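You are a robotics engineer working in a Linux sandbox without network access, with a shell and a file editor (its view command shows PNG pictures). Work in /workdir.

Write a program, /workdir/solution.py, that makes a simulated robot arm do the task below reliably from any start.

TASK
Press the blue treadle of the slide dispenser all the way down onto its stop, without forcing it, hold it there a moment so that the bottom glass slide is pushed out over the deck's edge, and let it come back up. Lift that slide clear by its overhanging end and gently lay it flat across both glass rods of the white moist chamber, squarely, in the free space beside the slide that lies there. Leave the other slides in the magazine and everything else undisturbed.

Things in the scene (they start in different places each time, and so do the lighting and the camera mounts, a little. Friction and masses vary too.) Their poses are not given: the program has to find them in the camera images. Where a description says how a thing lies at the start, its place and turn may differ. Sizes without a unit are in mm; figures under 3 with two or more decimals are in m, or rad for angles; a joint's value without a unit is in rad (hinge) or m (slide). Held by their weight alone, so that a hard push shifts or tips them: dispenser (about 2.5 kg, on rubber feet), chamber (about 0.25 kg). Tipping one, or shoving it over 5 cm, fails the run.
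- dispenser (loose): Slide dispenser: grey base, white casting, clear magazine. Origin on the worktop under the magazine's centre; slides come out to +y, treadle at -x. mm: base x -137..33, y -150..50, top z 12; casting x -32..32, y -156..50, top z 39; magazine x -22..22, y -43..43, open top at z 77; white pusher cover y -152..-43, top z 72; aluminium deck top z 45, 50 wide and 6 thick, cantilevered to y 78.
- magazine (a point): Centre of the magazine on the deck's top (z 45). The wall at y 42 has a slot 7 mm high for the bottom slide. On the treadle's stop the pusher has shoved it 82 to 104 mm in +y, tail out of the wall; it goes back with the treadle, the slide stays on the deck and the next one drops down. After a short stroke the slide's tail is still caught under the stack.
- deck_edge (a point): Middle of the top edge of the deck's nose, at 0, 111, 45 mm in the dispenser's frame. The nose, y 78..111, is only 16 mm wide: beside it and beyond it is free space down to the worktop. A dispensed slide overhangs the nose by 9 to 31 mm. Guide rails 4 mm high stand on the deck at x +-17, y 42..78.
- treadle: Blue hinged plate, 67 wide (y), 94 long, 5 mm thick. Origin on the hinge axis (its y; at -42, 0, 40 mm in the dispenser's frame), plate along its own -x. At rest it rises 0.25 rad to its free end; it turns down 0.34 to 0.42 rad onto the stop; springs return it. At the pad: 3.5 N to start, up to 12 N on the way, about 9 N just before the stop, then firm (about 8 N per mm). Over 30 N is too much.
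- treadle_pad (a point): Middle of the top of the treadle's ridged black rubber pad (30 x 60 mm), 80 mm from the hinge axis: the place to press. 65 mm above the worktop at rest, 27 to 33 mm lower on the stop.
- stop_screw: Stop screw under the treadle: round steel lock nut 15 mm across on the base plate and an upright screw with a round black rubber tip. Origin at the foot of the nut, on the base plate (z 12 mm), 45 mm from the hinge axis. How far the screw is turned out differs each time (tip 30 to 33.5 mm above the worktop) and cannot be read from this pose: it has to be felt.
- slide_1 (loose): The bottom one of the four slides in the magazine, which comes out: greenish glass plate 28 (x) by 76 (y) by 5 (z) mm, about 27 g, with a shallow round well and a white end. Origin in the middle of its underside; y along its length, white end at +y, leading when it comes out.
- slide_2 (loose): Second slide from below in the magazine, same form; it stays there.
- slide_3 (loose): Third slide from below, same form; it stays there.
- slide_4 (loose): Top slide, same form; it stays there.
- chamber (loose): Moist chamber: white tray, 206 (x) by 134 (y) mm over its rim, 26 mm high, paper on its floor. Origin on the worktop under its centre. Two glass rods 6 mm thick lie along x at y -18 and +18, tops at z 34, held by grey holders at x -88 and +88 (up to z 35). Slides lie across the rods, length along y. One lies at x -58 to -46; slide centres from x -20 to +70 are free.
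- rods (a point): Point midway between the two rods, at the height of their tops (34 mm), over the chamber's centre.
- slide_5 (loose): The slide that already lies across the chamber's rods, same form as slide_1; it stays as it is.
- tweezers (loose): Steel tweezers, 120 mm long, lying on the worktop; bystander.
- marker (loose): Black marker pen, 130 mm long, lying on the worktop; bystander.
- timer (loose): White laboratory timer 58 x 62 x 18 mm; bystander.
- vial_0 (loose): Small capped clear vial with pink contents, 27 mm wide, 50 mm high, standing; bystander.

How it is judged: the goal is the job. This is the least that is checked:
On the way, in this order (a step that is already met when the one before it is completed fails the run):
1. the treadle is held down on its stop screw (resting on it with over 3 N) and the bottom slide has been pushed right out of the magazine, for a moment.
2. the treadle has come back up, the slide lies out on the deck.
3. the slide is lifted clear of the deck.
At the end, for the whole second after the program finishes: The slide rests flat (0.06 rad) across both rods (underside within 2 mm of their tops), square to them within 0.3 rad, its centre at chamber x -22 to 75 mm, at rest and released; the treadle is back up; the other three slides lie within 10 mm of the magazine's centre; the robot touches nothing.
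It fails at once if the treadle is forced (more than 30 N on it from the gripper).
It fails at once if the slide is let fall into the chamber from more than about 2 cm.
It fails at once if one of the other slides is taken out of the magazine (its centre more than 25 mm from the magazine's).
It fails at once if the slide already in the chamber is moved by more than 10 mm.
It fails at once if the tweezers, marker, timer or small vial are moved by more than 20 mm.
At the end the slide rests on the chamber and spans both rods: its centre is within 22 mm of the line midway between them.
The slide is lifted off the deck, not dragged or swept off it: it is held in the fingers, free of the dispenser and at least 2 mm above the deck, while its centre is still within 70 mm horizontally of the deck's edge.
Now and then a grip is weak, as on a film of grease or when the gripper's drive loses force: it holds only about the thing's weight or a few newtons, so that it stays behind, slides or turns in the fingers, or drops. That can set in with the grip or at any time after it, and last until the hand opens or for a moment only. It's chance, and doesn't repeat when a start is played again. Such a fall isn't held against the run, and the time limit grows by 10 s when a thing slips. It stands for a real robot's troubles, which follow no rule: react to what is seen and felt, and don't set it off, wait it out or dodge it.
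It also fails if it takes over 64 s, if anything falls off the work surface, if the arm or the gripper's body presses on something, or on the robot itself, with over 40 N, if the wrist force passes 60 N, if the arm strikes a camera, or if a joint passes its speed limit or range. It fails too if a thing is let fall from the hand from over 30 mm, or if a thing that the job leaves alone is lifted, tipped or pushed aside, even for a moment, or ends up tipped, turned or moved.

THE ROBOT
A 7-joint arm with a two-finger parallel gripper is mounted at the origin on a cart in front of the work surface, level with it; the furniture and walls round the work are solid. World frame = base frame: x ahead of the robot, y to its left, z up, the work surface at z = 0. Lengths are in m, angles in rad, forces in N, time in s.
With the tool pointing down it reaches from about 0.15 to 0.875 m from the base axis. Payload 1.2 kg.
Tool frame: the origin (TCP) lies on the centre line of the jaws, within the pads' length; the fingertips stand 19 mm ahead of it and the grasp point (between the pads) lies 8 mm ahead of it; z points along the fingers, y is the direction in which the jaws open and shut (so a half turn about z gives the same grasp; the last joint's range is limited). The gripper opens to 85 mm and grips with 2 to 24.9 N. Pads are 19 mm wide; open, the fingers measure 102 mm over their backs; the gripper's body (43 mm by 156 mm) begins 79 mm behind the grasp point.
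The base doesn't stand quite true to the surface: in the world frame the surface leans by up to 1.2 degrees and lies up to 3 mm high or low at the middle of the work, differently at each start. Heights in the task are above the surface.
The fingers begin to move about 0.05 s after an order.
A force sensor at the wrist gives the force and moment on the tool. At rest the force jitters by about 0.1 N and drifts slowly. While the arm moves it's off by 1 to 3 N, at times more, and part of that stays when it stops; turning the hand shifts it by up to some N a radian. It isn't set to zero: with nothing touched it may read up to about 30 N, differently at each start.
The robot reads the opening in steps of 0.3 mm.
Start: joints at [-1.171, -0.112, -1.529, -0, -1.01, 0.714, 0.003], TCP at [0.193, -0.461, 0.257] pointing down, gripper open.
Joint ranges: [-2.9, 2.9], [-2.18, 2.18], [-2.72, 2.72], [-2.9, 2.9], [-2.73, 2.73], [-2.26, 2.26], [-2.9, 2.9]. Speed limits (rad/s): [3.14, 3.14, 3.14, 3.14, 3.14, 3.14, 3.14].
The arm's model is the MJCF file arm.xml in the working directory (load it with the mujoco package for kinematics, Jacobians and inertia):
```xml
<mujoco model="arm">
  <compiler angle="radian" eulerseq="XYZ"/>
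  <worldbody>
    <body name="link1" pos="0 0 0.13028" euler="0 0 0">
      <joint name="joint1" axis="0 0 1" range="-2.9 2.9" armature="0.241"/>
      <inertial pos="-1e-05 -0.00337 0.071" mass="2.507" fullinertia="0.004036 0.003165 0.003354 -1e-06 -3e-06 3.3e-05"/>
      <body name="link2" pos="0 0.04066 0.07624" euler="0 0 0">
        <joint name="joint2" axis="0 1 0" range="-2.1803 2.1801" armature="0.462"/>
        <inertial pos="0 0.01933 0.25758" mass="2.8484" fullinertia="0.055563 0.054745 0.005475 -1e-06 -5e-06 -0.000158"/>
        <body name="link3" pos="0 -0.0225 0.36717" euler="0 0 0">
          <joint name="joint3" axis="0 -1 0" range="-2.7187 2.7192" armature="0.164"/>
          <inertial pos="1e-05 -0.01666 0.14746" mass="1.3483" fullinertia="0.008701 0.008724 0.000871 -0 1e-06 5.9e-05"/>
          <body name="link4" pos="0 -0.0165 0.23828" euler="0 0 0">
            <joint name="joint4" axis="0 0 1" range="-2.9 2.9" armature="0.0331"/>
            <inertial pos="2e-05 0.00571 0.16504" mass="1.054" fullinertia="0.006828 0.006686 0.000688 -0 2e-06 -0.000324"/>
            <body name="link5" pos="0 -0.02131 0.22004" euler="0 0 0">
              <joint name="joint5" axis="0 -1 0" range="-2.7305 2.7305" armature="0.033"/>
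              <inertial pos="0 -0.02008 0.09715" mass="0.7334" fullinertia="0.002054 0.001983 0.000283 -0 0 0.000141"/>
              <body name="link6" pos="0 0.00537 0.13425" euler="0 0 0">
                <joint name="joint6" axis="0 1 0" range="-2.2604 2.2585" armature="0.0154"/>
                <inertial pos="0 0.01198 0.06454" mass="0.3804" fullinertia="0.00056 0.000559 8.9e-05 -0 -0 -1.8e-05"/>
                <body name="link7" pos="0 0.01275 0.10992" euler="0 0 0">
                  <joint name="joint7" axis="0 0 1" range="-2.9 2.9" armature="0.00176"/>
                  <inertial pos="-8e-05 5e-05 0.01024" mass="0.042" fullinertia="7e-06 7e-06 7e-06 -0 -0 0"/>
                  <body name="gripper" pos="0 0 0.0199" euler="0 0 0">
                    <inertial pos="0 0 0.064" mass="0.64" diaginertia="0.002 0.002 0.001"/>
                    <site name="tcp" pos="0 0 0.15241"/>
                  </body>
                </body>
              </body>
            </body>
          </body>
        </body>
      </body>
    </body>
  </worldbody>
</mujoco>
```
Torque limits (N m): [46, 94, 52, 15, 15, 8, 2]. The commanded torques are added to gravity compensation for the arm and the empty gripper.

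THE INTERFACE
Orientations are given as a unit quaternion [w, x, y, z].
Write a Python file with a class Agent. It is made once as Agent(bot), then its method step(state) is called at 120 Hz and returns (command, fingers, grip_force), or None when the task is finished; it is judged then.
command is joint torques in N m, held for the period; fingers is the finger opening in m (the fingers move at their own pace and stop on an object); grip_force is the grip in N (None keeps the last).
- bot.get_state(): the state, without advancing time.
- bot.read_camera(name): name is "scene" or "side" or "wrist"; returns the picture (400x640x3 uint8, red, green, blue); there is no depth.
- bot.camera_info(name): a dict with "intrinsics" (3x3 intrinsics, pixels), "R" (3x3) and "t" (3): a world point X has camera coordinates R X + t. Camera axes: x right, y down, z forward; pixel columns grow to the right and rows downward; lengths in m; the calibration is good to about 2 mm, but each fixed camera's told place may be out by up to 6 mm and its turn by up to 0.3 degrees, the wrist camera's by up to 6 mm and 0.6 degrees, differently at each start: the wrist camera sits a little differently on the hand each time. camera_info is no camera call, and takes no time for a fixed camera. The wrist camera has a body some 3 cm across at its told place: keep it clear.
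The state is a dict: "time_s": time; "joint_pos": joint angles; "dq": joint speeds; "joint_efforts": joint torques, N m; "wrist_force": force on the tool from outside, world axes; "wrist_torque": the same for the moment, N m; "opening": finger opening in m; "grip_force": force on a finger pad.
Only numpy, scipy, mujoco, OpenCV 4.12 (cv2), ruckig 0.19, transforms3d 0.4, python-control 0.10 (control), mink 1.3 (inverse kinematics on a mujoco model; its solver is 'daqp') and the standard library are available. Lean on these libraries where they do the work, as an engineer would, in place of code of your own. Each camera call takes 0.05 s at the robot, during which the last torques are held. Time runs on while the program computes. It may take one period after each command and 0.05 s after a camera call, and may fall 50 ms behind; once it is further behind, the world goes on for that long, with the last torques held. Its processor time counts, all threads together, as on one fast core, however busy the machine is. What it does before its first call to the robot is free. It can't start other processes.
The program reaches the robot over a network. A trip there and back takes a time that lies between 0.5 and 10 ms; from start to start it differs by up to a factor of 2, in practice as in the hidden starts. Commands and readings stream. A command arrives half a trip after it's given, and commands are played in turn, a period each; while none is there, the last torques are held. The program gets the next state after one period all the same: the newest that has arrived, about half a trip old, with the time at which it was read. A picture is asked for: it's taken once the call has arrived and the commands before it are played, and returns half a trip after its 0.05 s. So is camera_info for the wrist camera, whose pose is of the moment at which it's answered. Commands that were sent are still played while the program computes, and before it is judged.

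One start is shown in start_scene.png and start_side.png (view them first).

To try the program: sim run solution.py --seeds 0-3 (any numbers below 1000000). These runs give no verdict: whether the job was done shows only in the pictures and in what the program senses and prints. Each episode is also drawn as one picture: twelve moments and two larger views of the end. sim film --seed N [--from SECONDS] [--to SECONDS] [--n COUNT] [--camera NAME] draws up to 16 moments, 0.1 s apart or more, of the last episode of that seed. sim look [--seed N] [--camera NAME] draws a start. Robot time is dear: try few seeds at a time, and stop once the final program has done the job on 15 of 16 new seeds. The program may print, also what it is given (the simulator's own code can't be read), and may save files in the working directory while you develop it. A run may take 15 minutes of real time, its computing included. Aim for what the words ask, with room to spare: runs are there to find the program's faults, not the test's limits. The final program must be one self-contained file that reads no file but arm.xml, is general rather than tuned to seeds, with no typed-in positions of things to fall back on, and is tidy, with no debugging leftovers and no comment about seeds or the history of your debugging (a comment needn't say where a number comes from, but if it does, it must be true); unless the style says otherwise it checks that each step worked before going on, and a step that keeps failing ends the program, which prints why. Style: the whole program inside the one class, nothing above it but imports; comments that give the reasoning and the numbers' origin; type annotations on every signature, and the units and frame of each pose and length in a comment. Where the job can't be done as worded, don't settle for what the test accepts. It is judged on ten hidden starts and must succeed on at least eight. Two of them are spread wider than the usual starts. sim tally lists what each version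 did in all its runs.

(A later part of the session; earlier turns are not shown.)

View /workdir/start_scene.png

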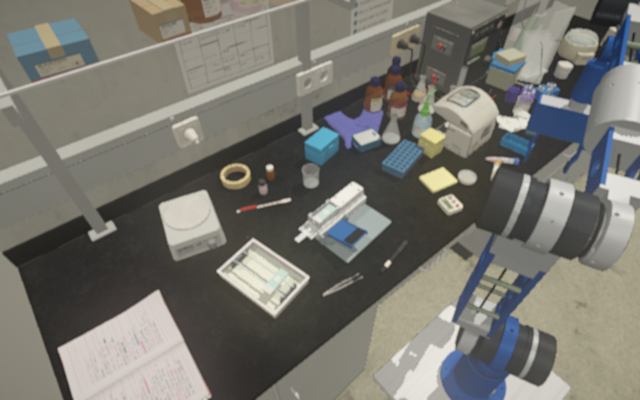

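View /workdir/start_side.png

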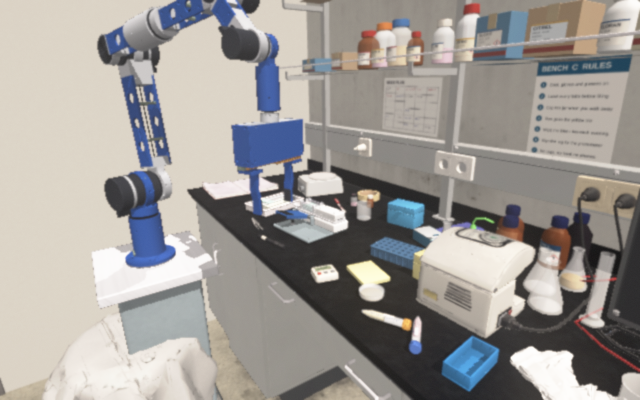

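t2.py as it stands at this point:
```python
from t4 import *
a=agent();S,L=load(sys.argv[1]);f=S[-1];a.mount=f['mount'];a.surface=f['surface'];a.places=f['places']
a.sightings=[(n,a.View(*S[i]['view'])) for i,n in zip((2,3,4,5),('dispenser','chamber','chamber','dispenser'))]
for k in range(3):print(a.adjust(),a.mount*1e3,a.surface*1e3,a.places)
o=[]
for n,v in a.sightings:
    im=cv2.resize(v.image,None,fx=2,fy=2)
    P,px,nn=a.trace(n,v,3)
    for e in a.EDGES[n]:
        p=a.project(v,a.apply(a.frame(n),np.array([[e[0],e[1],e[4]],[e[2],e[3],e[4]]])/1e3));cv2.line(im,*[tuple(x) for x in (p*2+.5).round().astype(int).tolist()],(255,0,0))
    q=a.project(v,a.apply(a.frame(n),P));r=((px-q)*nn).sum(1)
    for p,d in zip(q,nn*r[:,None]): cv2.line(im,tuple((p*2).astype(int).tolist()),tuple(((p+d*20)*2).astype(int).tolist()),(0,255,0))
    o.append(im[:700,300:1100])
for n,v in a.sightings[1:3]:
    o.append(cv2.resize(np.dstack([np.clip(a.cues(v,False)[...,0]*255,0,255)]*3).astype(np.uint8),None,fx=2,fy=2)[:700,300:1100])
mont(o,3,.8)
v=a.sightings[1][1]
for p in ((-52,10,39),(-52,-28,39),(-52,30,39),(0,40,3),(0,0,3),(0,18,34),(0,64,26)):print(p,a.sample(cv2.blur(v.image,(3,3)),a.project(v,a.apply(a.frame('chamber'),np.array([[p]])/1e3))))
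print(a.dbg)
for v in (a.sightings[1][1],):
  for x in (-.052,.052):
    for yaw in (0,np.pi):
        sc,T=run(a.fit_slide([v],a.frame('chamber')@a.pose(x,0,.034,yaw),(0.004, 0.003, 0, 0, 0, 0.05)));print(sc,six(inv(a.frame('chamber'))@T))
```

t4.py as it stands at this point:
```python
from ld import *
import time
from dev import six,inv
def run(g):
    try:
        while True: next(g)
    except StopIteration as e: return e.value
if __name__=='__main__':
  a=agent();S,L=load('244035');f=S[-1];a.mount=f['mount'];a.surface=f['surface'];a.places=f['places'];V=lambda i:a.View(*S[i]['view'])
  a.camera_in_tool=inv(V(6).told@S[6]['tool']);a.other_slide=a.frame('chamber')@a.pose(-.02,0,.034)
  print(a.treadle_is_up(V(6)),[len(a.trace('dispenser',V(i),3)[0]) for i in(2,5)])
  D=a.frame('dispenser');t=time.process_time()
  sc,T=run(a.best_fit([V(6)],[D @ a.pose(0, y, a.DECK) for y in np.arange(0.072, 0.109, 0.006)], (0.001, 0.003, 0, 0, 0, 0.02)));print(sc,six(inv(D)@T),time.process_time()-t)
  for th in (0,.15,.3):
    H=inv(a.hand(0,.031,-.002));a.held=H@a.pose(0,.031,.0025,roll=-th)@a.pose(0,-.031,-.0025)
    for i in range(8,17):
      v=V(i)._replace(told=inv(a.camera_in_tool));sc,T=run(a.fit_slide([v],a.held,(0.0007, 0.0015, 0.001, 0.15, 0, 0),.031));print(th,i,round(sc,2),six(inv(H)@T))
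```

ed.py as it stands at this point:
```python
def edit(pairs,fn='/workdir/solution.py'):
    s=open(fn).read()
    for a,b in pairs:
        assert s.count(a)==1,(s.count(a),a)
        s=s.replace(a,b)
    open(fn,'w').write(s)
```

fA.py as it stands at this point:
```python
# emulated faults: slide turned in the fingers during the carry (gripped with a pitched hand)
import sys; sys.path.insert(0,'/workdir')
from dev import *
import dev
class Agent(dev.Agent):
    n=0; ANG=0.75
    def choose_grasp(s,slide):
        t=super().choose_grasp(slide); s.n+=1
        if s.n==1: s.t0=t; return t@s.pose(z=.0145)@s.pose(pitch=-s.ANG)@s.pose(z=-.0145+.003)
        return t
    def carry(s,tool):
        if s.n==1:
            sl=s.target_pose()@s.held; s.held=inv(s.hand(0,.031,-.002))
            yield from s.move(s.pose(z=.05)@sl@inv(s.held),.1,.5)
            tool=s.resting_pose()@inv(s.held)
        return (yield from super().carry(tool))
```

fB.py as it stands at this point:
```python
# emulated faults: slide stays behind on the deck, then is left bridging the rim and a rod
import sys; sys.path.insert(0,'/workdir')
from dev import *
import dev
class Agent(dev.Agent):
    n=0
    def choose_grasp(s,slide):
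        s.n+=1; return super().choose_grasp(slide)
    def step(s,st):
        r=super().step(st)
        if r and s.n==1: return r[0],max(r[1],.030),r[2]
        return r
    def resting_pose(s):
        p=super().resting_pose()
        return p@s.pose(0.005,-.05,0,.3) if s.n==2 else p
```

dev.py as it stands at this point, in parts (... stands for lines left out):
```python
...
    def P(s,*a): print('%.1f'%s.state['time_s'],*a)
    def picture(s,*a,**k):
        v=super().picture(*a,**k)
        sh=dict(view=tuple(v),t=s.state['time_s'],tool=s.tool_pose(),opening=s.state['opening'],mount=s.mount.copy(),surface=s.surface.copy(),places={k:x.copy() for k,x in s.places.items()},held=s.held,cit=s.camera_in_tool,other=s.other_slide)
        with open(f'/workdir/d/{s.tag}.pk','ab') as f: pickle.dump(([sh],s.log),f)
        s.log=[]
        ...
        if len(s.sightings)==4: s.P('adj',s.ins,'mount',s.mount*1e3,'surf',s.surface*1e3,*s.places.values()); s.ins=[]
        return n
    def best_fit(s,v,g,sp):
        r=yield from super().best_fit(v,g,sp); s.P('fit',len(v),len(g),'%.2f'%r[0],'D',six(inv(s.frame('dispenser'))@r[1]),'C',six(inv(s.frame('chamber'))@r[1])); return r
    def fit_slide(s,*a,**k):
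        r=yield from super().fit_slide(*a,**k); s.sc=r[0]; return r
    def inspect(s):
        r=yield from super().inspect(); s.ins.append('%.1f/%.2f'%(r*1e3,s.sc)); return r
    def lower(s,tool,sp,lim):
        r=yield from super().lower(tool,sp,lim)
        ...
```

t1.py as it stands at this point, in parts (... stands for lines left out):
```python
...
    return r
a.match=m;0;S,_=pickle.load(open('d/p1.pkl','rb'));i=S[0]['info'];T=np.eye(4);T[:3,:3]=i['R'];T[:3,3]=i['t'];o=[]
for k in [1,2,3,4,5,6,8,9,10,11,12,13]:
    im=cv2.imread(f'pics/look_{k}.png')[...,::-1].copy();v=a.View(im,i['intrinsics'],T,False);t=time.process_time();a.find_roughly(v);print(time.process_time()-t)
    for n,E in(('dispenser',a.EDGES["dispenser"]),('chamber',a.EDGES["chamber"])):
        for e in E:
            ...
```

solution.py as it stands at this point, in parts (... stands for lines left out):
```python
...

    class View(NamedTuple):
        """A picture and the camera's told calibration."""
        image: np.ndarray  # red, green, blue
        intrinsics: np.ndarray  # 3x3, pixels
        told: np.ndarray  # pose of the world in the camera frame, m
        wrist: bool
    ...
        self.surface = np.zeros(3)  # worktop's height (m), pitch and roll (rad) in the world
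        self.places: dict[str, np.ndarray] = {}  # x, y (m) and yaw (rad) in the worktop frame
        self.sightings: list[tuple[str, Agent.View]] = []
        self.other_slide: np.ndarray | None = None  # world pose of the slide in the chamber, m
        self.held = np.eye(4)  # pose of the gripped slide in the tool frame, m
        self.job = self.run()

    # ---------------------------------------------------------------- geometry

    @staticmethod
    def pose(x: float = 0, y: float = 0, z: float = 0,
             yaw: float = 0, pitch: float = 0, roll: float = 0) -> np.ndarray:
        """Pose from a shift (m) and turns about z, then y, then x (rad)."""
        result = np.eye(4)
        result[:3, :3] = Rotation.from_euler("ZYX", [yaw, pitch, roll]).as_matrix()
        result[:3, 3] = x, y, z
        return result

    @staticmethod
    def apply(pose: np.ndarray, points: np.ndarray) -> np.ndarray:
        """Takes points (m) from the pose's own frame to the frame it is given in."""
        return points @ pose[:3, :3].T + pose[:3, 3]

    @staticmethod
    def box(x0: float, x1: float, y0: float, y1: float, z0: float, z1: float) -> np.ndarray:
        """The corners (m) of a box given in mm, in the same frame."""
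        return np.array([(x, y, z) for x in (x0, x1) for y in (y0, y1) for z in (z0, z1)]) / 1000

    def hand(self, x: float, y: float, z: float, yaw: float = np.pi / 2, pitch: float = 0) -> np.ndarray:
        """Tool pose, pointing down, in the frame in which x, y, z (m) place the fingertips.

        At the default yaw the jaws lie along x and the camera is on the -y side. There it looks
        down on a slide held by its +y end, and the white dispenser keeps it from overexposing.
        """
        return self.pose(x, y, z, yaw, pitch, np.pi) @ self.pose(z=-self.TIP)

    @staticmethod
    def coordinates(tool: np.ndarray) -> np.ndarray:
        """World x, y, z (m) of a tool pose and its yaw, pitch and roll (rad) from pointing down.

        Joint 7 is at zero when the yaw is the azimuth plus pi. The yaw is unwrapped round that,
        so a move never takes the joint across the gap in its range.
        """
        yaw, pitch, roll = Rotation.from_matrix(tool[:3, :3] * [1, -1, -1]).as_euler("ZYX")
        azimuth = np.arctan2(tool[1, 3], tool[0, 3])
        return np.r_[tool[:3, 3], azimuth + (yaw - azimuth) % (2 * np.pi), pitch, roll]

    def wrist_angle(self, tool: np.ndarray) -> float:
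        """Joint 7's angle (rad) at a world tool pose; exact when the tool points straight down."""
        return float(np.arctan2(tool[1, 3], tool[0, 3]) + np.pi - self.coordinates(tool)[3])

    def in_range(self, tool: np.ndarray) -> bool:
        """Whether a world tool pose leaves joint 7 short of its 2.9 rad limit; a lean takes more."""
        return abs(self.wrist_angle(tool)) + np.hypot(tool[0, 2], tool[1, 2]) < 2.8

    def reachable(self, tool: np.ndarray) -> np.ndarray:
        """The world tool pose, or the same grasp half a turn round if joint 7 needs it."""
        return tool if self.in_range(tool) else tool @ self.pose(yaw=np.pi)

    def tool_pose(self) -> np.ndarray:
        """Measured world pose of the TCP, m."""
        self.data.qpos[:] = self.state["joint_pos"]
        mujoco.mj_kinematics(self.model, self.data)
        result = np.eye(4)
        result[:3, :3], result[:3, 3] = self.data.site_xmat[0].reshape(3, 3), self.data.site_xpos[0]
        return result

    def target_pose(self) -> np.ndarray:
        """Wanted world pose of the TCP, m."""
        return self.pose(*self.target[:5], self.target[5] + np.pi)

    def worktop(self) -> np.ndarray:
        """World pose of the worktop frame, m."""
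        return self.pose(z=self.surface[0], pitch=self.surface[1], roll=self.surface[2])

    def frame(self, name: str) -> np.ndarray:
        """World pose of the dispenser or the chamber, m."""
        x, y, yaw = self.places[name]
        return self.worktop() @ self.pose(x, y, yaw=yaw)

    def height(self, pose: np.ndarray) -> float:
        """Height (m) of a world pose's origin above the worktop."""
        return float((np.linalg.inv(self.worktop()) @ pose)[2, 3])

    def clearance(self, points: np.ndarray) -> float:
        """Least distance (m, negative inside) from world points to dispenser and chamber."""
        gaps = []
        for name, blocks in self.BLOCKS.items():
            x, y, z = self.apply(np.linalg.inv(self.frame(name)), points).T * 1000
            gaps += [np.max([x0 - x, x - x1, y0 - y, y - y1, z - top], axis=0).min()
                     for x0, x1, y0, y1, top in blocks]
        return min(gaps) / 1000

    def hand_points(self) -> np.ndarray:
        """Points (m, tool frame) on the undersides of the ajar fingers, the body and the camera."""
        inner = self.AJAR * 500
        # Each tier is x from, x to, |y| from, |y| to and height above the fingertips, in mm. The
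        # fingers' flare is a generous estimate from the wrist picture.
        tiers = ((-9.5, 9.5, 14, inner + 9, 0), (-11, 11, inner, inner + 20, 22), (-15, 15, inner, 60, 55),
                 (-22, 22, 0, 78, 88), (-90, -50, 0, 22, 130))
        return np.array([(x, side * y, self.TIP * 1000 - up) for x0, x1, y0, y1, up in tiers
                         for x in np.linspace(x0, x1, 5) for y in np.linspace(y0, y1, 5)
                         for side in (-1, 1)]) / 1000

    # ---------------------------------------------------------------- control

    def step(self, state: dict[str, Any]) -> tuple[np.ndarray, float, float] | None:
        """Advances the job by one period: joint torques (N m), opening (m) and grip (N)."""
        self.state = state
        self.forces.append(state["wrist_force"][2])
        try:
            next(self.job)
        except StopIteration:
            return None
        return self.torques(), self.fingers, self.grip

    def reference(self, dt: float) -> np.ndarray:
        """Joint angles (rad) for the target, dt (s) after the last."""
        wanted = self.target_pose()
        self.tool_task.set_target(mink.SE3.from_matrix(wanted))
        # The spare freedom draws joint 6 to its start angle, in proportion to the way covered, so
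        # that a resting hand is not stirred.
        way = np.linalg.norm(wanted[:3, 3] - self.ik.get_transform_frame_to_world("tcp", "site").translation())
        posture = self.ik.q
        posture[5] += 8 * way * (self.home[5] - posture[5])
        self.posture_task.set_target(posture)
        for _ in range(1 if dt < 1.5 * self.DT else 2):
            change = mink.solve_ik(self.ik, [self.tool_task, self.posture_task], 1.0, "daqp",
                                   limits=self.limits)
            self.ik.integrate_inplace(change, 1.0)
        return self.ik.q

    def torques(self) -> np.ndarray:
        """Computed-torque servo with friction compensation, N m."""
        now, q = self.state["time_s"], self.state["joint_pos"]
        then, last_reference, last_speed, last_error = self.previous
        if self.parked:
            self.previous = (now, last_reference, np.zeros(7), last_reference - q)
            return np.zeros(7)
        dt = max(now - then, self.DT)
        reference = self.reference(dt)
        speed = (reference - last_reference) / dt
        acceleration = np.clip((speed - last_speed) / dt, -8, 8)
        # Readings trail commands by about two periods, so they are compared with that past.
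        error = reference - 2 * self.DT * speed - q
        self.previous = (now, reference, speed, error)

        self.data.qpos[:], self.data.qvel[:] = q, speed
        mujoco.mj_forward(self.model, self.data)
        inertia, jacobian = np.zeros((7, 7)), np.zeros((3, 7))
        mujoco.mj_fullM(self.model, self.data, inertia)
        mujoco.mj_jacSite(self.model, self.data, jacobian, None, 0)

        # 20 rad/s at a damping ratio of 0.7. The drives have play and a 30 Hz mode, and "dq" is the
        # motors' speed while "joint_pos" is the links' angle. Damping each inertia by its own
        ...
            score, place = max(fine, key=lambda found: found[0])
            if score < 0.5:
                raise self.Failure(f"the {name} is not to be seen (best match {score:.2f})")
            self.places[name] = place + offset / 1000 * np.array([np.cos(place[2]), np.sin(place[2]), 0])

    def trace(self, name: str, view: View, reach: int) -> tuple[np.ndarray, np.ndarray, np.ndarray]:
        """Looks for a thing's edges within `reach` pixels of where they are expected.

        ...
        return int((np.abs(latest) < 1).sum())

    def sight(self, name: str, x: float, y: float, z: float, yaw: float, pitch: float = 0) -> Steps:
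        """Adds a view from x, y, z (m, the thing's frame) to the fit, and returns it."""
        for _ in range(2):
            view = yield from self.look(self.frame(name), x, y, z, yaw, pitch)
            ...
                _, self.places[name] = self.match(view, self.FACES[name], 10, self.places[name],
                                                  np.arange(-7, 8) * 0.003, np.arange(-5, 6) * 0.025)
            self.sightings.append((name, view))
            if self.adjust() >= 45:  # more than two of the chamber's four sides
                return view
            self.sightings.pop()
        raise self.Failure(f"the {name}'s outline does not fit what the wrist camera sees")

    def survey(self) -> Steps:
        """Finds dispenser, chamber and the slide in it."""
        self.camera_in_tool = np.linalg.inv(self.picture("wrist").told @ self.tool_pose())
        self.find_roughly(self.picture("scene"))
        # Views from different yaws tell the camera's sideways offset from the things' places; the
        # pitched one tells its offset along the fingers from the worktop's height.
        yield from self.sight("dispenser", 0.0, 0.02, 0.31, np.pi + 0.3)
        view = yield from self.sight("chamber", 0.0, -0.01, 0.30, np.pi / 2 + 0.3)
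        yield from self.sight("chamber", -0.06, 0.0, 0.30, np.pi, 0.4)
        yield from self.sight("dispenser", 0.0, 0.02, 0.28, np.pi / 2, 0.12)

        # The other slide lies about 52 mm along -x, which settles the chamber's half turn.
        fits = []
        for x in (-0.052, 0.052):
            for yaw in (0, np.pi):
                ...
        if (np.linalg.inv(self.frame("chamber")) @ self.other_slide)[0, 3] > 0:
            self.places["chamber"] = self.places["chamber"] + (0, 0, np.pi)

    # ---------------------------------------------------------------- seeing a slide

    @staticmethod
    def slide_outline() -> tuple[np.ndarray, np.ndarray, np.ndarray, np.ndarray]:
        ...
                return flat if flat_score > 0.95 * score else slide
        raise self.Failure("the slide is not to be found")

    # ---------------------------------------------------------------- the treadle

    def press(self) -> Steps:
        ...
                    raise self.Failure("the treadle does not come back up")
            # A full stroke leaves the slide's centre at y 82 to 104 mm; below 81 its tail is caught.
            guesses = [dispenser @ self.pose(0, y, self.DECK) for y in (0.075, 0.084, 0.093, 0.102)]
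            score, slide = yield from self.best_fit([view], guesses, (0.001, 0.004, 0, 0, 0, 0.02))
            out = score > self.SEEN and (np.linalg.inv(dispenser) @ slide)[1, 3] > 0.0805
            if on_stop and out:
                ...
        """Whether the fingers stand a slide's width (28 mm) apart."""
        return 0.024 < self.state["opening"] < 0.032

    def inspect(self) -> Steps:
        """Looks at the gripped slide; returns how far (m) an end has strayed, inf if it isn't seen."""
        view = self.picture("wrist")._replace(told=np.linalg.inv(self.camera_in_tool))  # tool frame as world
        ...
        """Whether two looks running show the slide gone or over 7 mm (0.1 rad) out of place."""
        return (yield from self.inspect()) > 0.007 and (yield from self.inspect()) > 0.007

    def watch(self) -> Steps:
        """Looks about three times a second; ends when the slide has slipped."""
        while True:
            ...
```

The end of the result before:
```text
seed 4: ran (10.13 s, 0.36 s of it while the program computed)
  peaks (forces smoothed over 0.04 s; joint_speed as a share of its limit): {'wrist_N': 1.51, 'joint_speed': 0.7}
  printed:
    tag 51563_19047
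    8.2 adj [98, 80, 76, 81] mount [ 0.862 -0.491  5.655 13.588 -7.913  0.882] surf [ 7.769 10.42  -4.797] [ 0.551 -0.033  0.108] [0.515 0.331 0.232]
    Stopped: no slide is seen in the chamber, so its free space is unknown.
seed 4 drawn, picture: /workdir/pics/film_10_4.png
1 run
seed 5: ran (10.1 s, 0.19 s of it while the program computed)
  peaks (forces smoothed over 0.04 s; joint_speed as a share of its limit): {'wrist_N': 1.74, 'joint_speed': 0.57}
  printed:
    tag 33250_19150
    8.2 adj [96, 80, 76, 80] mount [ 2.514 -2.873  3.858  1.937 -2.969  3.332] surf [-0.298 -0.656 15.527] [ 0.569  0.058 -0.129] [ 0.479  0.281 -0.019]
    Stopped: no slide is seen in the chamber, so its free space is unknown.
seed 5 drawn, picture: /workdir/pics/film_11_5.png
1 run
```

```bash
cd /workdir; python t2.py 51563_19047 2>&1 | tail -12; sed -i '/^print(a.dbg)/d' t2.py;  python t2.py 33250_19150 | tail -11;python t2.py 51563_19047 | tail -4
```

View /workdir/m.png

```text
(-52, 10, 39) [[[241. 241. 245.]]]
(-52, -28, 39) [[[240. 241. 245.]]]
(-52, 30, 39) [[[182. 171. 164.]]]
(0, 40, 3) [[[187. 176. 165.]]]
(0, 0, 3) [[[243. 244. 245.]]]
(0, 18, 34) [[[239. 242. 245.]]]
(0, 64, 26) [[[219. 208. 199.]]]
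Traceback (most recent call last):
  File "/workdir/t2.py", line 19, in <module>
    print(a.dbg)
          ^^^^^
AttributeError: 'Agent' object has no attribute 'dbg'
(-52, 10, 39) [[[240. 243. 244.]]]
(-52, -28, 39) [[[240. 243. 246.]]]
(-52, 30, 39) [[[242. 244. 248.]]]
(0, 40, 3) [[[243. 241. 232.]]]
(0, 0, 3) [[[242. 242. 231.]]]
(0, 18, 34) [[[218. 216. 216.]]]
(0, 64, 26) [[[211. 193. 179.]]]
0.22354604550034923 [-55.857   2.069  34.      0.012   0.      0.   ]
0.19670829365095477 [-55.872   3.025  34.     -3.12    0.      0.   ]
0.23377362485799597 [62.697 -3.739 34.     0.005  0.     0.   ]
0.22882962884822958 [62.88   8.242 34.     3.125  0.     0.   ]
0.28303833340144635 [-51.591  -3.597  34.      0.052   0.      0.   ]
0.2152075440886154 [-51.081  -2.242  34.     -3.141   0.      0.   ]
0.1885603139880692 [61.533  0.678 34.     0.005  0.     0.   ]
0.2047637070962995 [61.373  2.197 34.    -3.13   0.     0.   ]
```

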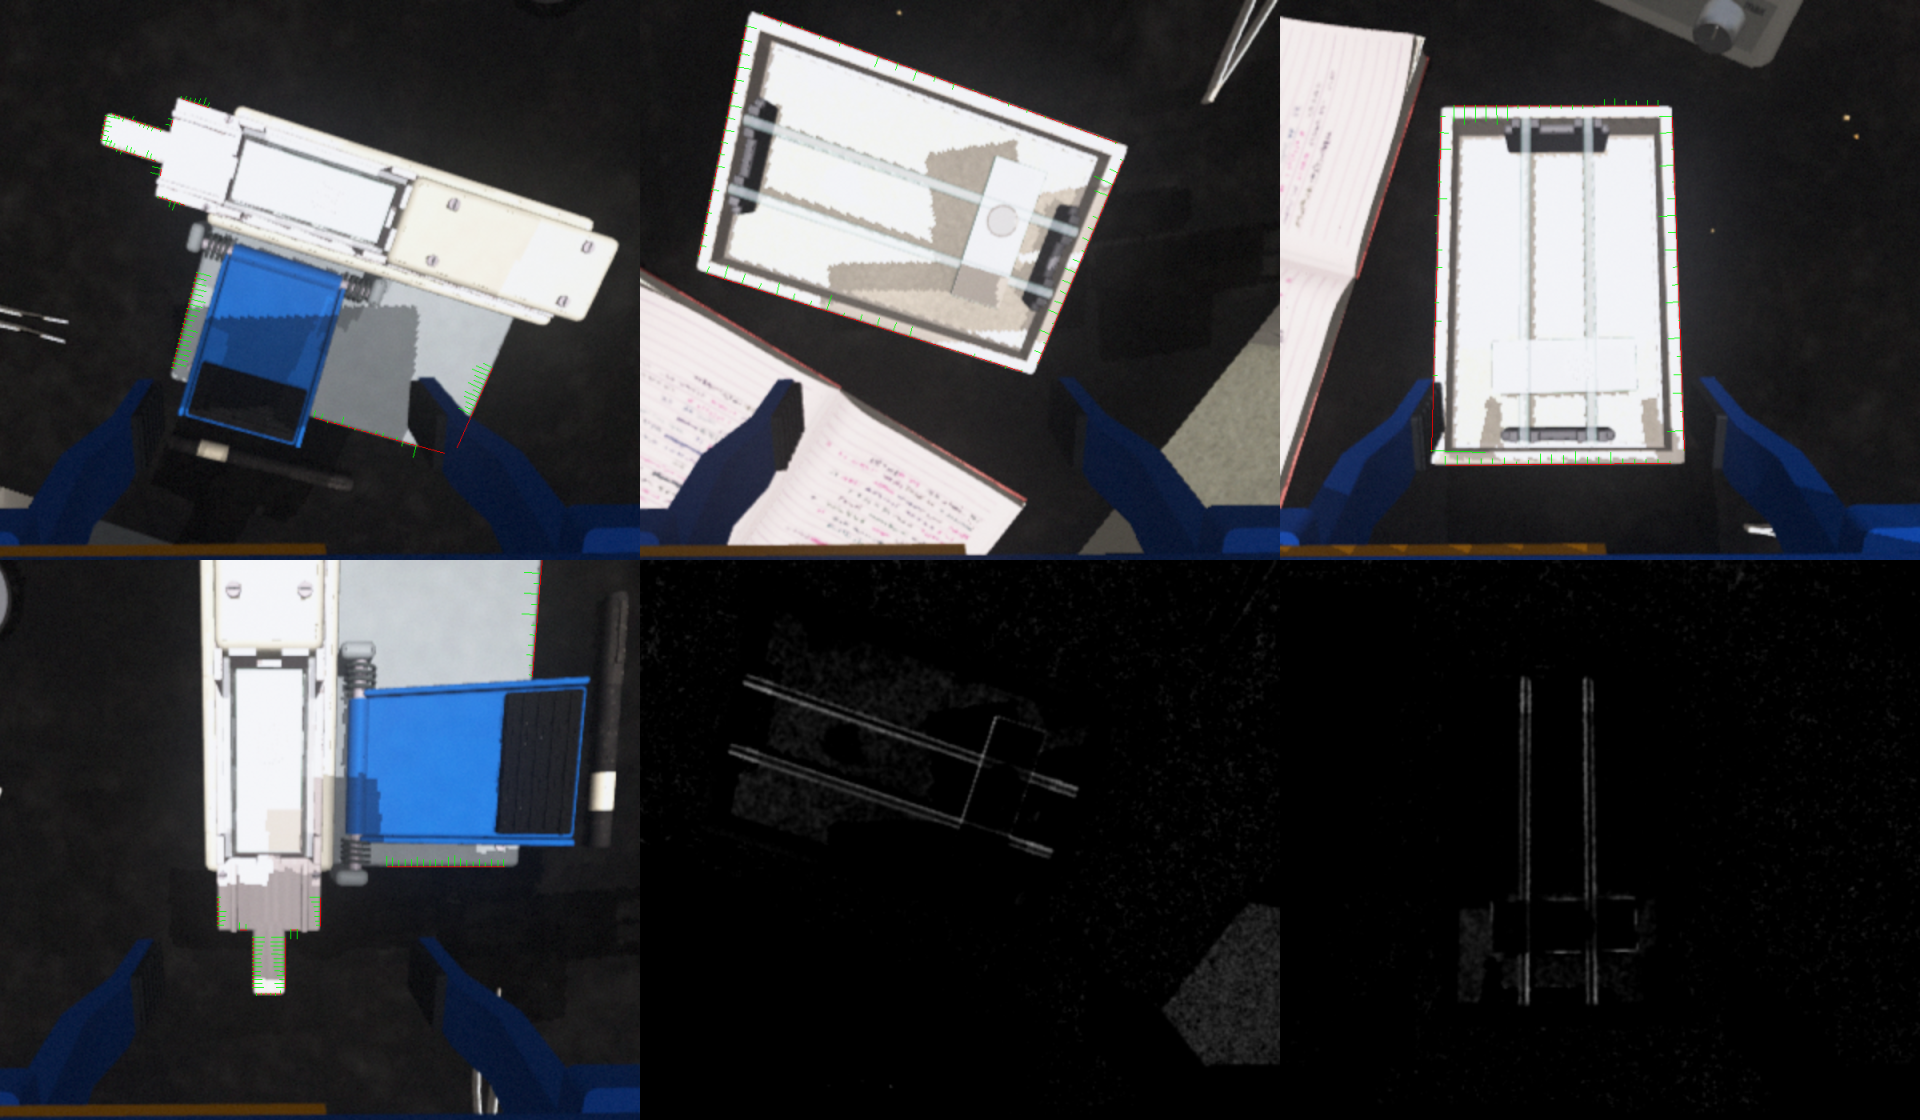

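```bash
cd /workdir; cat > t7.py <<'E'
from t4 import *
o=[]
for tag in ('51563_19047','33250_19150'):
    a=agent();S,L=load(tag);f=S[-1];a.mount=f['mount'];a.surface=f['surface'];a.places=f['places']
    for i in (1,3,4):
        v=a.View(*S[i]['view']);g=np.mgrid[-60:60:.25,-100:100:.25].transpose(1,2,0)/1e3
        im=a.sample(v.image,a.project(v,a.apply(a.frame('chamber'),np.dstack([g[...,1],g[...,0],0*g[...,0]+.039]))))
        o+=[im.astype(np.uint8),np.clip((im-215)*6.3,0,255).astype(np.uint8)]
mont(o,4,.6)
E
python t7.py
```

View /workdir/m.png

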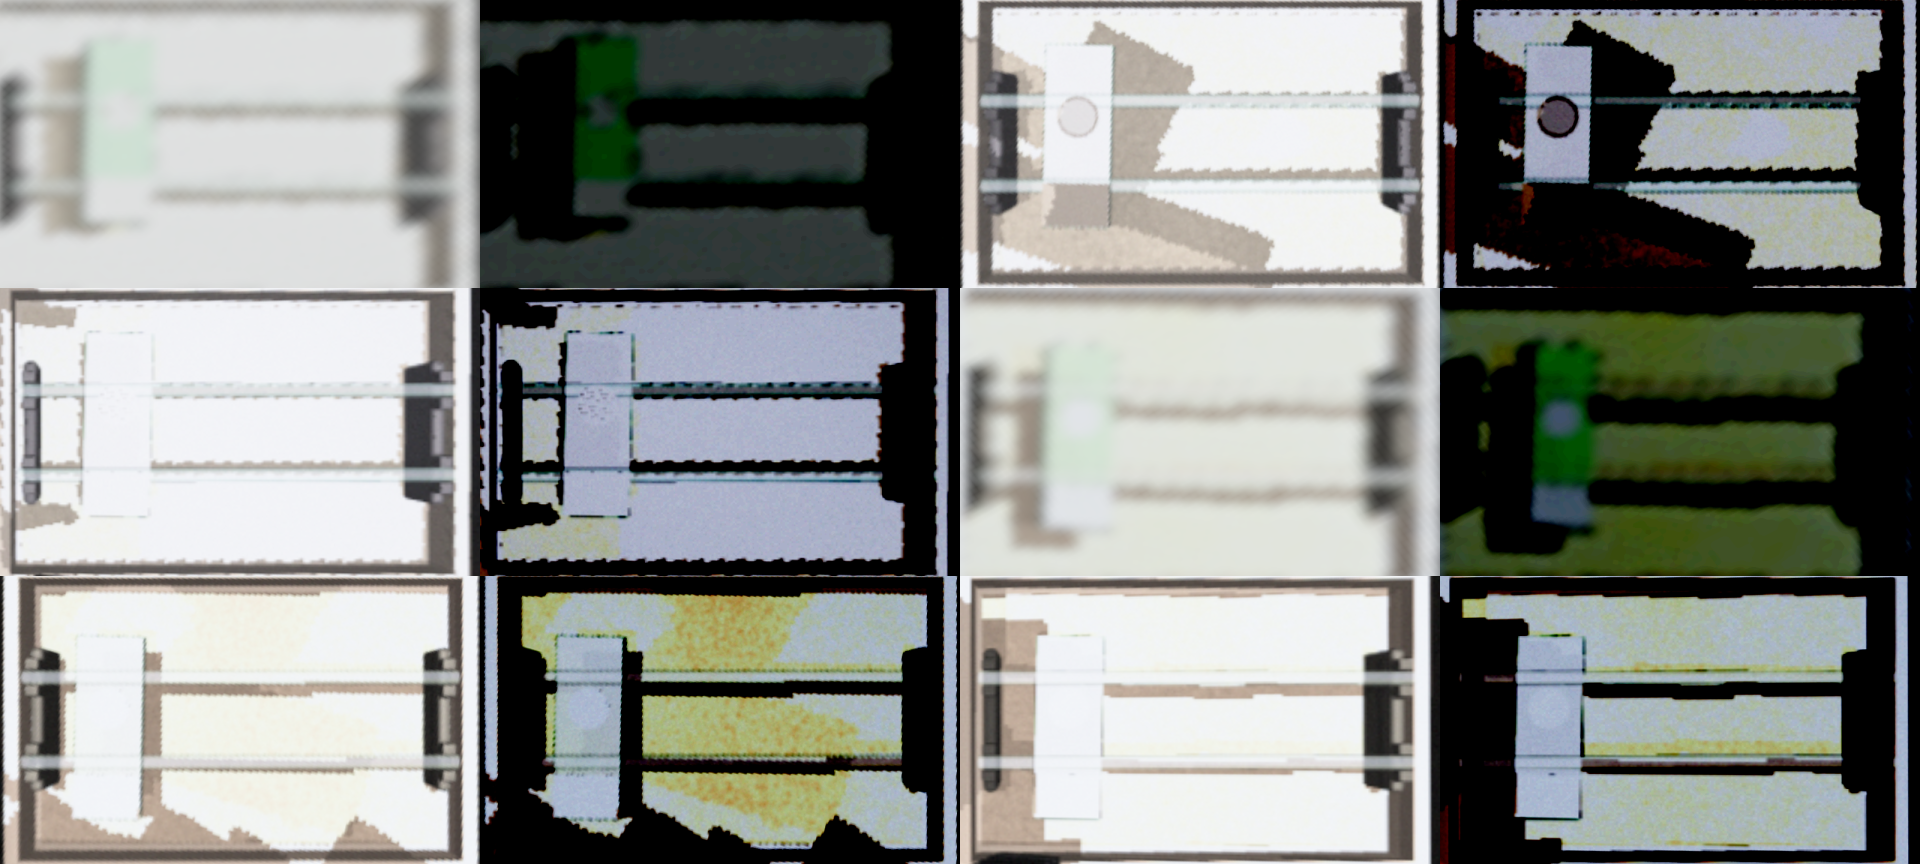

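```bash
cd /workdir; python - <<'E'
from ed import edit
s=open('solution.py').read()
def seg(a,b): i=s.index(a); return s[i:s.index(b,i)]
edit([
("        self.other_slide: np.ndarray | None = None  # world pose of the slide in the chamber, m\n",""),
("        image: np.ndarray  # red, green, blue\n","        image: np.ndarray  # red, green, blue, or the maps of cues()\n"),
("    def trace(self",'''        # The other slide's green part, about 52 mm along -x, settles the chamber's half turn.
        patch = np.array([(x, y, 0.039) for x in (0.046, 0.052, 0.058) for y in np.linspace(-0.03, 0.03, 13)])
        points = self.apply(self.frame("chamber"), np.stack([patch, patch * (-1, 1, 1)]))
        plus, minus = self.sample(self.tint(view.image), self.project(view, points)).mean(axis=1)
        if abs(plus - minus) < 0.05:
            raise self.Failure("the slide in the chamber is not to be seen, so its free space is unknown")
        self.places["chamber"][2] += np.pi * (plus > minus)

    def trace(self'''),
("(the thing's frame) to the fit, and returns it.","(the thing's frame) to the fit.") if 0 else ("frame) to the fit, and returns it.","frame) to the fit."),
("four sides\n                return view","four sides\n                return"),
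('"""Finds dispenser, chamber and the slide in it."""','"""Finds dispenser and chamber, and calibrates the wrist camera on them."""'),
('view = yield from self.sight("chamber", 0.0, -0.01','yield from self.sight("chamber", 0.0, -0.01'),
(seg("\n        # The other slide lies about 52","\n    # ---------------------------------------------------------------- seeing"),""),
(seg("    def cues(","    # ---------------------------------------------------------------- the treadle"),'''    @staticmethod
    def tint(image: np.ndarray) -> np.ndarray:
        """Greenness of each pixel: about 0 for white in any light, 0.7 to 2 for glass out of glare."""
        return image.astype(np.float32) @ np.array([-0.7, 1.0, -0.3], np.float32) / 20

    def cues(self, view: View, hide_others: bool = True) -> View:
        """The view with maps of tint, log brightness (0 for the brightest) and 1 where usable."""
        red, green, blue = cv2.split(view.image.astype(np.float32))
        # The hand and the coloured things on the bench are far more saturated than the glass.
        most, least = np.maximum(np.maximum(red, green), blue), np.minimum(np.minimum(red, green), blue)
        hidden = cv2.dilate((most - least > 0.35 * most + 14).astype(np.uint8), np.ones((3, 3))) > 0
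        if hide_others:  # the slides in the magazine and the one in the chamber
            hidden |= self.silhouette(view, self.frame("dispenser"), self.box(-20, 20, -41, 41, 45, 70))
            hidden |= self.silhouette(view, self.frame("chamber"), self.box(-74, -30, -43, 43, 34, 39))
        brightness = np.log((green + 20) / (np.percentile(green[::4, ::4], 99.5) + 20)).astype(np.float32)
        maps = cv2.merge([self.tint(view.image) * ~hidden, brightness, (~hidden).astype(np.float32)])
        return view._replace(image=cv2.GaussianBlur(maps, (5, 5), 0.7))

    def fit_slide(self, views: list[View], guess: np.ndarray, spread: tuple[float, ...], pivot: float = 0.0) -> Steps:
        """Fits a slide's world pose (m) to views of cues by the cross-entropy method.

        `spread` is the doubt about the guess along (m) and about (rad) the slide's x, y and z, the
        turns being about the point at y = `pivot` (m). Returns the mean contrast (0 to 1) of the
        edges that can be seen, and the pose.
        """
        points, across, green, rim = self.outline
        centre = np.array([0, pivot, 0.0025])
        seen = []
        for view in views:
            to_camera = self.extrinsics(view) @ guess
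            # Where the camera sees a side face, the outline is that face's lower edge, and green.
            facing = rim * (((np.linalg.inv(to_camera)[:3, 3] - points) * across).sum(axis=1) > 0)
            seen.append((view.image, view.intrinsics @ to_camera[:3], np.maximum(green, facing),
                         points * np.where(facing[:, None], (1, 1, 0), 1) - centre))

        # Contrast is taken `width` m to either side of an edge: far at first, to pull in from afar.
        mean, score = np.zeros(6), 0.0
        for width, shrink in ((0.003, 1.0), (0.0013, 0.35), (0.0006, 0.12)):
            covariance = np.diag(np.square(spread)) * shrink ** 2
            for _ in range(5):
                trials = self.random.multivariate_normal(mean, covariance, 160, check_valid="ignore")
                trials[0] = mean
                turns = Rotation.from_rotvec(trials[:, 3:]).as_matrix()
                total, count = np.zeros(len(trials)), 0
                for maps, camera, tinted, edge in seen:
                    pairs = np.vstack([edge - width * across, edge + width * across])
                    rays = (pairs @ (camera[:, :3] @ turns).transpose(0, 2, 1)
                            + ((trials[:, :3] + centre) @ camera[:, :3].T + camera[:, 3])[:, None])
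                    inner, outer = np.split(self.sample(maps, rays[..., :2] / rays[..., 2:]), 2, axis=1)
                    # Glare can wipe out the tint; the slide is then at least brighter than its ground.
                    step = inner - outer
                    contrast = np.maximum(step[..., 0] * tinted, step[..., 1] * rim / 1.3)
                    usable = np.minimum(inner[..., 2], outer[..., 2]) > 0.95
                    total += (np.sqrt(np.tanh(np.maximum(contrast, 0))) * usable).sum(axis=1)
                    washed_out = (np.minimum(inner[0, :, 1], outer[0, :, 1]) > -0.04) & (contrast[0] < 0.1)
                    count += (usable[0] & ~washed_out).sum()
                best = trials[np.argsort(-total)[:16]]
                mean, covariance = best.mean(axis=0), 0.7 * np.cov(best.T) + 0.3 * covariance
                score = total[0] / max(count, 0.6 * len(points) * len(views))
                yield
        change = np.eye(4)
        change[:3, :3] = Rotation.from_rotvec(mean[3:]).as_matrix()
        change[:3, 3] = mean[:3] + centre - change[:3, :3] @ centre
        return float(score), guess @ change

    def best_fit(self, views: list[View], guesses: list[np.ndarray],
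                 spread: tuple[float, ...]) -> tuple[float, np.ndarray]:
        """The best fit_slide() of several guesses (world poses, m), in one go: park the arm first."""
        fits = [(0.0, np.eye(4))]
        for guess in guesses:
            fit = self.fit_slide(views, guess, spread)
            try:
                while True:
                    next(fit)
            except StopIteration as finished:
                fits.append(finished.value)
        return max(fits, key=lambda found: found[0])

    def slide_guesses(self, views: list[View]) -> list[np.ndarray]:
        """World poses (m) that could explain the slide-sized patches in views of cues."""
        disc = cv2.getStructuringElement(cv2.MORPH_ELLIPSE, (13, 13))
        guesses: list[np.ndarray] = []
        for view in views:
            tint, brightness, _ = cv2.split(view.image)
            known = (self.silhouette(view, self.frame("dispenser"), self.box(-35, 35, -158, 113, 0, 77))
                     | self.silhouette(view, self.frame("chamber"), self.box(-106, 106, -71, 71, 0, 34)))
            for level in (0.25, 0.55, 0.95):  # the tint's strength changes with light and exposure
                mask = ((brightness > -0.5) & ((tint > level) | ~known)).astype(np.uint8)
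                # Small holes (the well) are filled, then thin things (the rods) are removed.
                holes = [contour for contour in cv2.findContours(mask, cv2.RETR_LIST, cv2.CHAIN_APPROX_SIMPLE)[0]
                         if 100 < cv2.contourArea(contour) < 900]
                mask = cv2.morphologyEx(cv2.drawContours(mask, holes, -1, 1, cv2.FILLED), cv2.MORPH_OPEN, disc)
                for contour in cv2.findContours(mask, cv2.RETR_EXTERNAL, cv2.CHAIN_APPROX_NONE)[0]:
                    for height in (0.0, 0.016, 0.032, 0.048):  # m: from the worktop to the deck
                        outline = self.backproject(view, contour[:, 0], height + 0.003)[:, :2] * 1000
                        (x, y), (across, along), angle = cv2.minAreaRect(outline.astype(np.float32))  # mm
                        if across > along:
                            across, along, angle = along, across, angle + 90
                        if not (18 < across < 42 and 30 < along < 95):
                            continue
                        for yaw in np.radians([angle, angle + 180]):
                            # A patch of the green part alone is centred 9 mm from the slide's middle.
                            guess = (self.worktop() @ self.pose(x / 1000, y / 1000, height, yaw)
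                                     @ self.pose(y=0.009 if along < 68 else 0))
                            if all(np.linalg.norm((guess - other) @ (0, 0.02, 0, 1)) > 0.007 for other in guesses):
                                guesses.append(guess)
        return guesses

    def search(self, near: np.ndarray) -> Steps:
        """Returns the world pose (m) of the loose slide, last known near a world pose (m)."""
        self.fingers = 0.085
        yield from self.rise(0.09)
        centre = (np.linalg.inv(self.worktop()) @ near)[:2, 3]  # m, worktop frame
        for attempt, scale in enumerate((1.0, 1.25, 1.25)):
            # From straight above the glass can mirror the lamps, so both views are some 35 degrees
            # off the vertical. Further tries stand farther off and look from another side.
            yaw = self.target[3] + (1.2 * np.sign(self.wrist_angle(self.target_pose())) if attempt else 0)
            around = self.worktop() @ self.pose(*centre, yaw=yaw)
            views = []
            for y in (-0.06, 0.06):
                view = yield from self.look(around, -0.135 * scale, y * scale, 0.25 * scale, 0.0, -0.4)
                views.append(self.cues(view))
            score, slide = self.best_fit(views, self.slide_guesses(views), (0.004, 0.005, 0.006, 0.25, 0.1, 0.08))
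            if score < 0.7 * self.SEEN:
                continue
            score, slide = self.best_fit(views, [slide] * 3, (0.001, 0.002, 0.003, 0.1, 0.1, 0.03))
            # Small tilts hardly show, so the slide counts as flat unless that fits clearly worse.
            local = np.linalg.inv(self.worktop()) @ slide
            flat = self.worktop() @ self.pose(*local[:3, 3], np.arctan2(-local[0, 1], local[1, 1]))
            flat_score, flat = self.best_fit(views, [flat] * 2, (0.001, 0.001, 0.003, 0, 0, 0.02))
            if score > self.SEEN:
                return flat if flat_score > 0.95 * score else slide
            centre = local[:2, 3]
        raise self.Failure("the slide is not to be found")

'''),
("yield from self.best_fit([view], guesses, (0.001, 0.004","self.best_fit([self.cues(view)], guesses, (0.001, 0.004"),
(seg("    def inspect(","    def watch("),'''    def out_of_place(self) -> Steps:
        """Looks at the gripped slide; True if the picture shows that it is not where it should be."""
        view = self.picture("wrist")._replace(told=np.linalg.inv(self.camera_in_tool))  # tool frame as world
        view = self.cues(view, hide_others=False)
        # The glass stays bright even in the hand's shadow.
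        glass = self.apply(self.held, np.array([[(x, y, 0.005) for x in (-0.008, 0.008) for y in (-0.03, -0.02, 0.01)]]))
        _, brightness, usable = self.sample(view.image, self.project(view, glass))[0].T
        if ((brightness < -1.0) & (usable > 0.95)).sum() >= 3:
            return True
        # Between the pads it can shift and swing. Over 7 mm at an end (0.1 rad) counts, but only
        # if that fits clearly better than lying still: white on white, any pose fits about as well.
        pivot = np.linalg.inv(self.held)[1, 3]
        score, seen = yield from self.fit_slide([view], self.held, (0.0007, 0.0015, 0.001, 0.25, 0, 0), pivot)
        ends = np.array([(0, -0.038, 0), (0, 0.038, 0)])
        stray = np.linalg.norm(self.apply(seen, ends) - self.apply(self.held, ends), axis=1).max()
        self.dbg = stray, score, brightness.min()
        if score < self.SEEN or stray < 0.007:
            return False
        still_score, _ = yield from self.fit_slide([view], self.held, (0.0005, 0.0005, 0.0005, 0.01, 0, 0), pivot)
        self.dbg += (still_score,)
        return score > 1.15 * still_score

    def slipped(self) -> Steps:
        """Whether the slide has left the fingers, or two looks running show it out of place."""
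        moved = self.gripping() and (yield from self.out_of_place()) and (yield from self.out_of_place())
        return moved or not self.gripping()

'''),
])
s=open('solution.py').read()
s=s.replace("np.sin(place[2]), 0])\n\n        # The other","np.sin(place[2]), 0])\n\n        # The other")
open('solution.py','w').write(s)
edit([(",other=s.other_slide",""),("r=yield from super().best_fit(v,g,sp); s.P(","r=super().best_fit(v,g,sp); s.P("),
("    def inspect(s):\n        r=yield from super().inspect(); s.ins.append('%.1f/%.2f'%(r*1e3,s.sc)); return r",
"    def out_of_place(s):\n        s.dbg=(0,0,0); r=yield from super().out_of_place(); s.ins.append(('!' if r else '')+'%.1f'%(s.dbg[0]*1e3)+''.join('/%.2f'%x for x in s.dbg[1:])); return r")],'dev.py')
E
cat > t8.py <<'E'
from t4 import *
a=agent();t0=a.sample
def sm(im,p):
    r=t0(im,p)
    if im.ndim==2:print(r.mean(1))
    return r
a.sample=sm
S,_=pickle.load(open('d/p1.pkl','rb'));i=S[0]['info'];T=np.eye(4);T[:3,:3]=i['R'];T[:3,3]=i['t']
for k in [1,2,3,4,5,6,8,9,10,11,12,13]:
    a.find_roughly(a.View(cv2.imread(f'pics/look_{k}.png')[...,::-1].copy(),i['intrinsics'],T,False))
E
python t8.py; sim run fA.py --seeds 4; sim run fB.py --seeds 5
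```

```text
[0.237 0.686]
[0.055 0.659]
[0.117 0.585]
[0.301 0.674]
[0.075 0.466]
[0.146 0.44 ]
[0.122 0.332]
[0.082 0.589]
[0.273 0.588]
[0.039 0.53 ]
[-0.061  0.464]
[0.208 0.577]
seed 4: ran (64.2 s, 2.83 s of it while the program computed)
  peaks (forces smoothed over 0.04 s; joint_speed as a share of its limit): {'wrist_N': 16.76, 'joint_speed': 0.7}
  printed:
    tag 51563_19698
    8.2 adj [98, 80, 76, 81] mount [ 0.751 -0.587  5.55  13.871 -7.577  0.569] surf [ 7.384  9.876 -4.695] [ 0.551 -0.033  0.108] [0.515 0.331 0.233]
    14.5 press True touch 68.1 bottom 34.5 Fmax 17.3 t>14 0.86
    15.6 fit 1 4 0.62 D [ 1.332 99.077 45.    -0.002  0.    -0.   ] C [ -34.522 -265.118   45.      -0.127    0.       0.   ]
    The slide slipped on the way; taking it anew.
    26.1 release 2.2/0.58/-0.01 !43.6/0.62/-1.39/0.35 !43.1/0.63/-1.54/0.37
    30.4 fit 2 12 0.67 D [  8.219 233.425   2.276  -3.082   0.022   0.002] C [ -11.022 -132.661    2.276    3.077    0.022    0.002]
    30.4 fit 2 3 0.67 D [  8.201 233.487   2.19   -3.081   0.005   0.003] C [ -11.033 -132.598    2.19     3.078    0.005    0.003]
    30.4 fit 2 2 0.67 D [  8.178 233.293   2.239  -3.08    0.      0.   ] C [ -11.08  -132.787    2.239    3.079    0.       0.   ]
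    34.3 lower 0.015 True slide z 3.4 tips 1.4
    40.1 lower 0.008 True slide z 36.2 tips 35.5
    41.0 lower 0.008 False slide z 31.6 tips 31.0
    41.0 release 1.7/0.54/0.00 2.0/0.54/0.00 2.4/0.49/0.00 6.0/0.70/-0.02 7.7/0.68/-0.02/0.64 10.6/0.66/-0.09/0.58 3.3/0.52/-0.10
    45.1 fit 2 24 0.51 D [ 29.503 351.996  35.486  -2.993  -0.021  -0.034] C [ 24.805 -17.646  35.486  -3.117  -0.021  -0.034]
    45.1 fit 2 3 0.51 D [ 29.586 352.115  35.465  -2.993   0.011  -0.038] C [ 24.902 -17.538  35.465  -3.118   0.011  -0.038]
    45.1 fit 2 2 0.50 D [ 29.467 351.88   36.032  -2.999   0.      0.   ] C [ 24.755 -17.757  36.032  -3.124   0.      0.   ]
    49.7 release
    53.7 fit 2 19 0.55 D [ 29.333 351.17   35.916  -2.997  -0.031  -0.027] C [ 24.534 -18.445  35.916  -3.121  -0.031  -0.027]
    53.7 fit 2 3 0.55 D [ 29.378 351.203  35.839  -2.996  -0.012  -0.025] C [ 24.582 -18.417  35.839  -3.121  -0.012  -0.025]
    53.7 fit 2 2 0.55 D [ 29.431 350.966  35.867  -3.      0.      0.   ] C [ 24.606 -18.659  35.867  -3.124   0.      0.   ]
    58.2 release
    62.2 fit 2 20 0.54 D [ 29.258 351.933  35.422  -3.003   0.036  -0.042] C [ 24.554 -17.678  35.422  -3.127   0.036  -0.042]
    62.2 fit 2 3 0.55 D [ 29.249 351.993  35.257  -3.005   0.041  -0.043] C [ 24.553 -17.618  35.257  -3.129   0.041  -0.043]
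    62.2 fit 2 2 0.51 D [ 29.342 351.615  36.151  -2.996   0.      0.   ] C [ 24.598 -18.005  36.151  -3.121   0.      0.   ]
    Stopped: the slide is not on the rods after 4 attempts.
seed 4 drawn, picture: /workdir/pics/film_12_4.png
1 run
seed 5: stopped at 64.00 s: out of time (64.0 s, 4.11 s of it while the program computed)
  peaks (forces smoothed over 0.04 s; joint_speed as a share of its limit): {'wrist_N': 16.79, 'joint_speed': 0.57}
  printed:
    tag 33250_20154
    8.3 adj [97, 79, 76, 80] mount [ 2.765 -2.757  4.005  2.558 -3.983  3.714] surf [ 1.256  2.26  14.938] [ 0.569  0.058 -0.127] [ 0.479  0.281 -0.018]
    14.8 press True touch 66.4 bottom 31.3 Fmax 17.0 t>14 0.85
    15.9 fit 1 4 0.79 D [ -0.034 104.186  45.     -0.005   0.      0.   ] C [ 106.026 -117.546   45.      -0.114    0.       0.   ]
    The slide slipped as it was lifted; taking it anew.
    20.9 release !20.6/0.56/-0.01/0.34 !24.0/0.53/-0.02/0.31
    24.9 fit 2 20 0.70 D [  0.052 103.175  47.637  -0.002  -0.023  -0.001] C [ 106.001 -118.56    47.637   -0.111   -0.023   -0.001]
    24.9 fit 2 3 0.70 D [  0.02  103.243  47.559  -0.001  -0.011  -0.001] C [ 105.977 -118.489   47.559   -0.11    -0.011   -0.001]
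    24.9 fit 2 2 0.70 D [  0.02  103.076  47.738  -0.005   0.      0.   ] C [ 105.959 -118.655   47.738   -0.114    0.       0.   ]
    32.4 lower 0.008 True slide z 36.7 tips 34.6
    32.8 lower 0.008 True slide z 36.6 tips 34.5
    32.8 release 4.9/0.69/-0.01 3.7/0.73/-0.01 2.9/0.69/-0.02 1.6/0.67/-0.01
    36.9 fit 2 14 0.30 D [-9.446 73.4   45.236  3.011  0.127  0.22 ] C [  93.32  -147.125   45.236    2.902    0.127    0.22 ]
    36.9 fit 2 3 0.32 D [-8.895 74.534 45.393  3.055  0.198  0.296] C [  93.991 -146.057   45.393    2.946    0.198    0.296]
    36.9 fit 2 2 0.25 D [-9.485 74.067 39.65   2.958  0.     0.   ] C [  93.353 -146.458   39.65     2.848    0.       0.   ]
    40.4 fit 2 68 0.55 D [-78.217 163.406  27.977   0.43   -0.067   0.186] C [ 34.752 -50.169  27.977   0.321  -0.067   0.186]
    40.4 fit 2 3 0.56 D [-77.647 163.307  28.669   0.41   -0.085   0.204] C [ 35.308 -50.329  28.669   0.301  -0.085   0.204]
    40.4 fit 2 2 0.52 D [-77.874 162.269  27.163   0.521   0.      0.   ] C [ 34.97  -51.337  27.163   0.412   0.      0.   ]
    50.3 lower 0.008 True slide z 36.4 tips 36.4
    50.7 lower 0.008 True slide z 36.1 tips 36.1
    50.7 release 2.1/0.59/-0.01 3.3/0.56/-0.02 1.9/0.58/-0.03 1.4/0.65/-0.01 2.9/0.55/-0.03
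    54.8 fit 2 37 0.59 D [-93.994 212.26   37.408   0.114   0.004  -0.014] C [24.385  0.111 37.408  0.005  0.004 -0.014]
    54.8 fit 2 3 0.59 D [-93.928 212.415  37.252   0.11   -0.014  -0.011] C [24.468  0.259 37.252  0.001 -0.014 -0.011]
    54.8 fit 2 2 0.58 D [-93.938 212.177  37.593   0.106   0.      0.   ] C [24.432  0.023 37.593 -0.003  0.     0.   ]
    62.8 lower 0.008 True slide z 37.8 tips 34.8
    63.2 lower 0.008 True slide z 37.7 tips 34.7
    63.2 release 6.5/0.54/-0.01 5.8/0.59/-0.01
seed 5 drawn, picture: /workdir/pics/film_13_5.png
1 run
```

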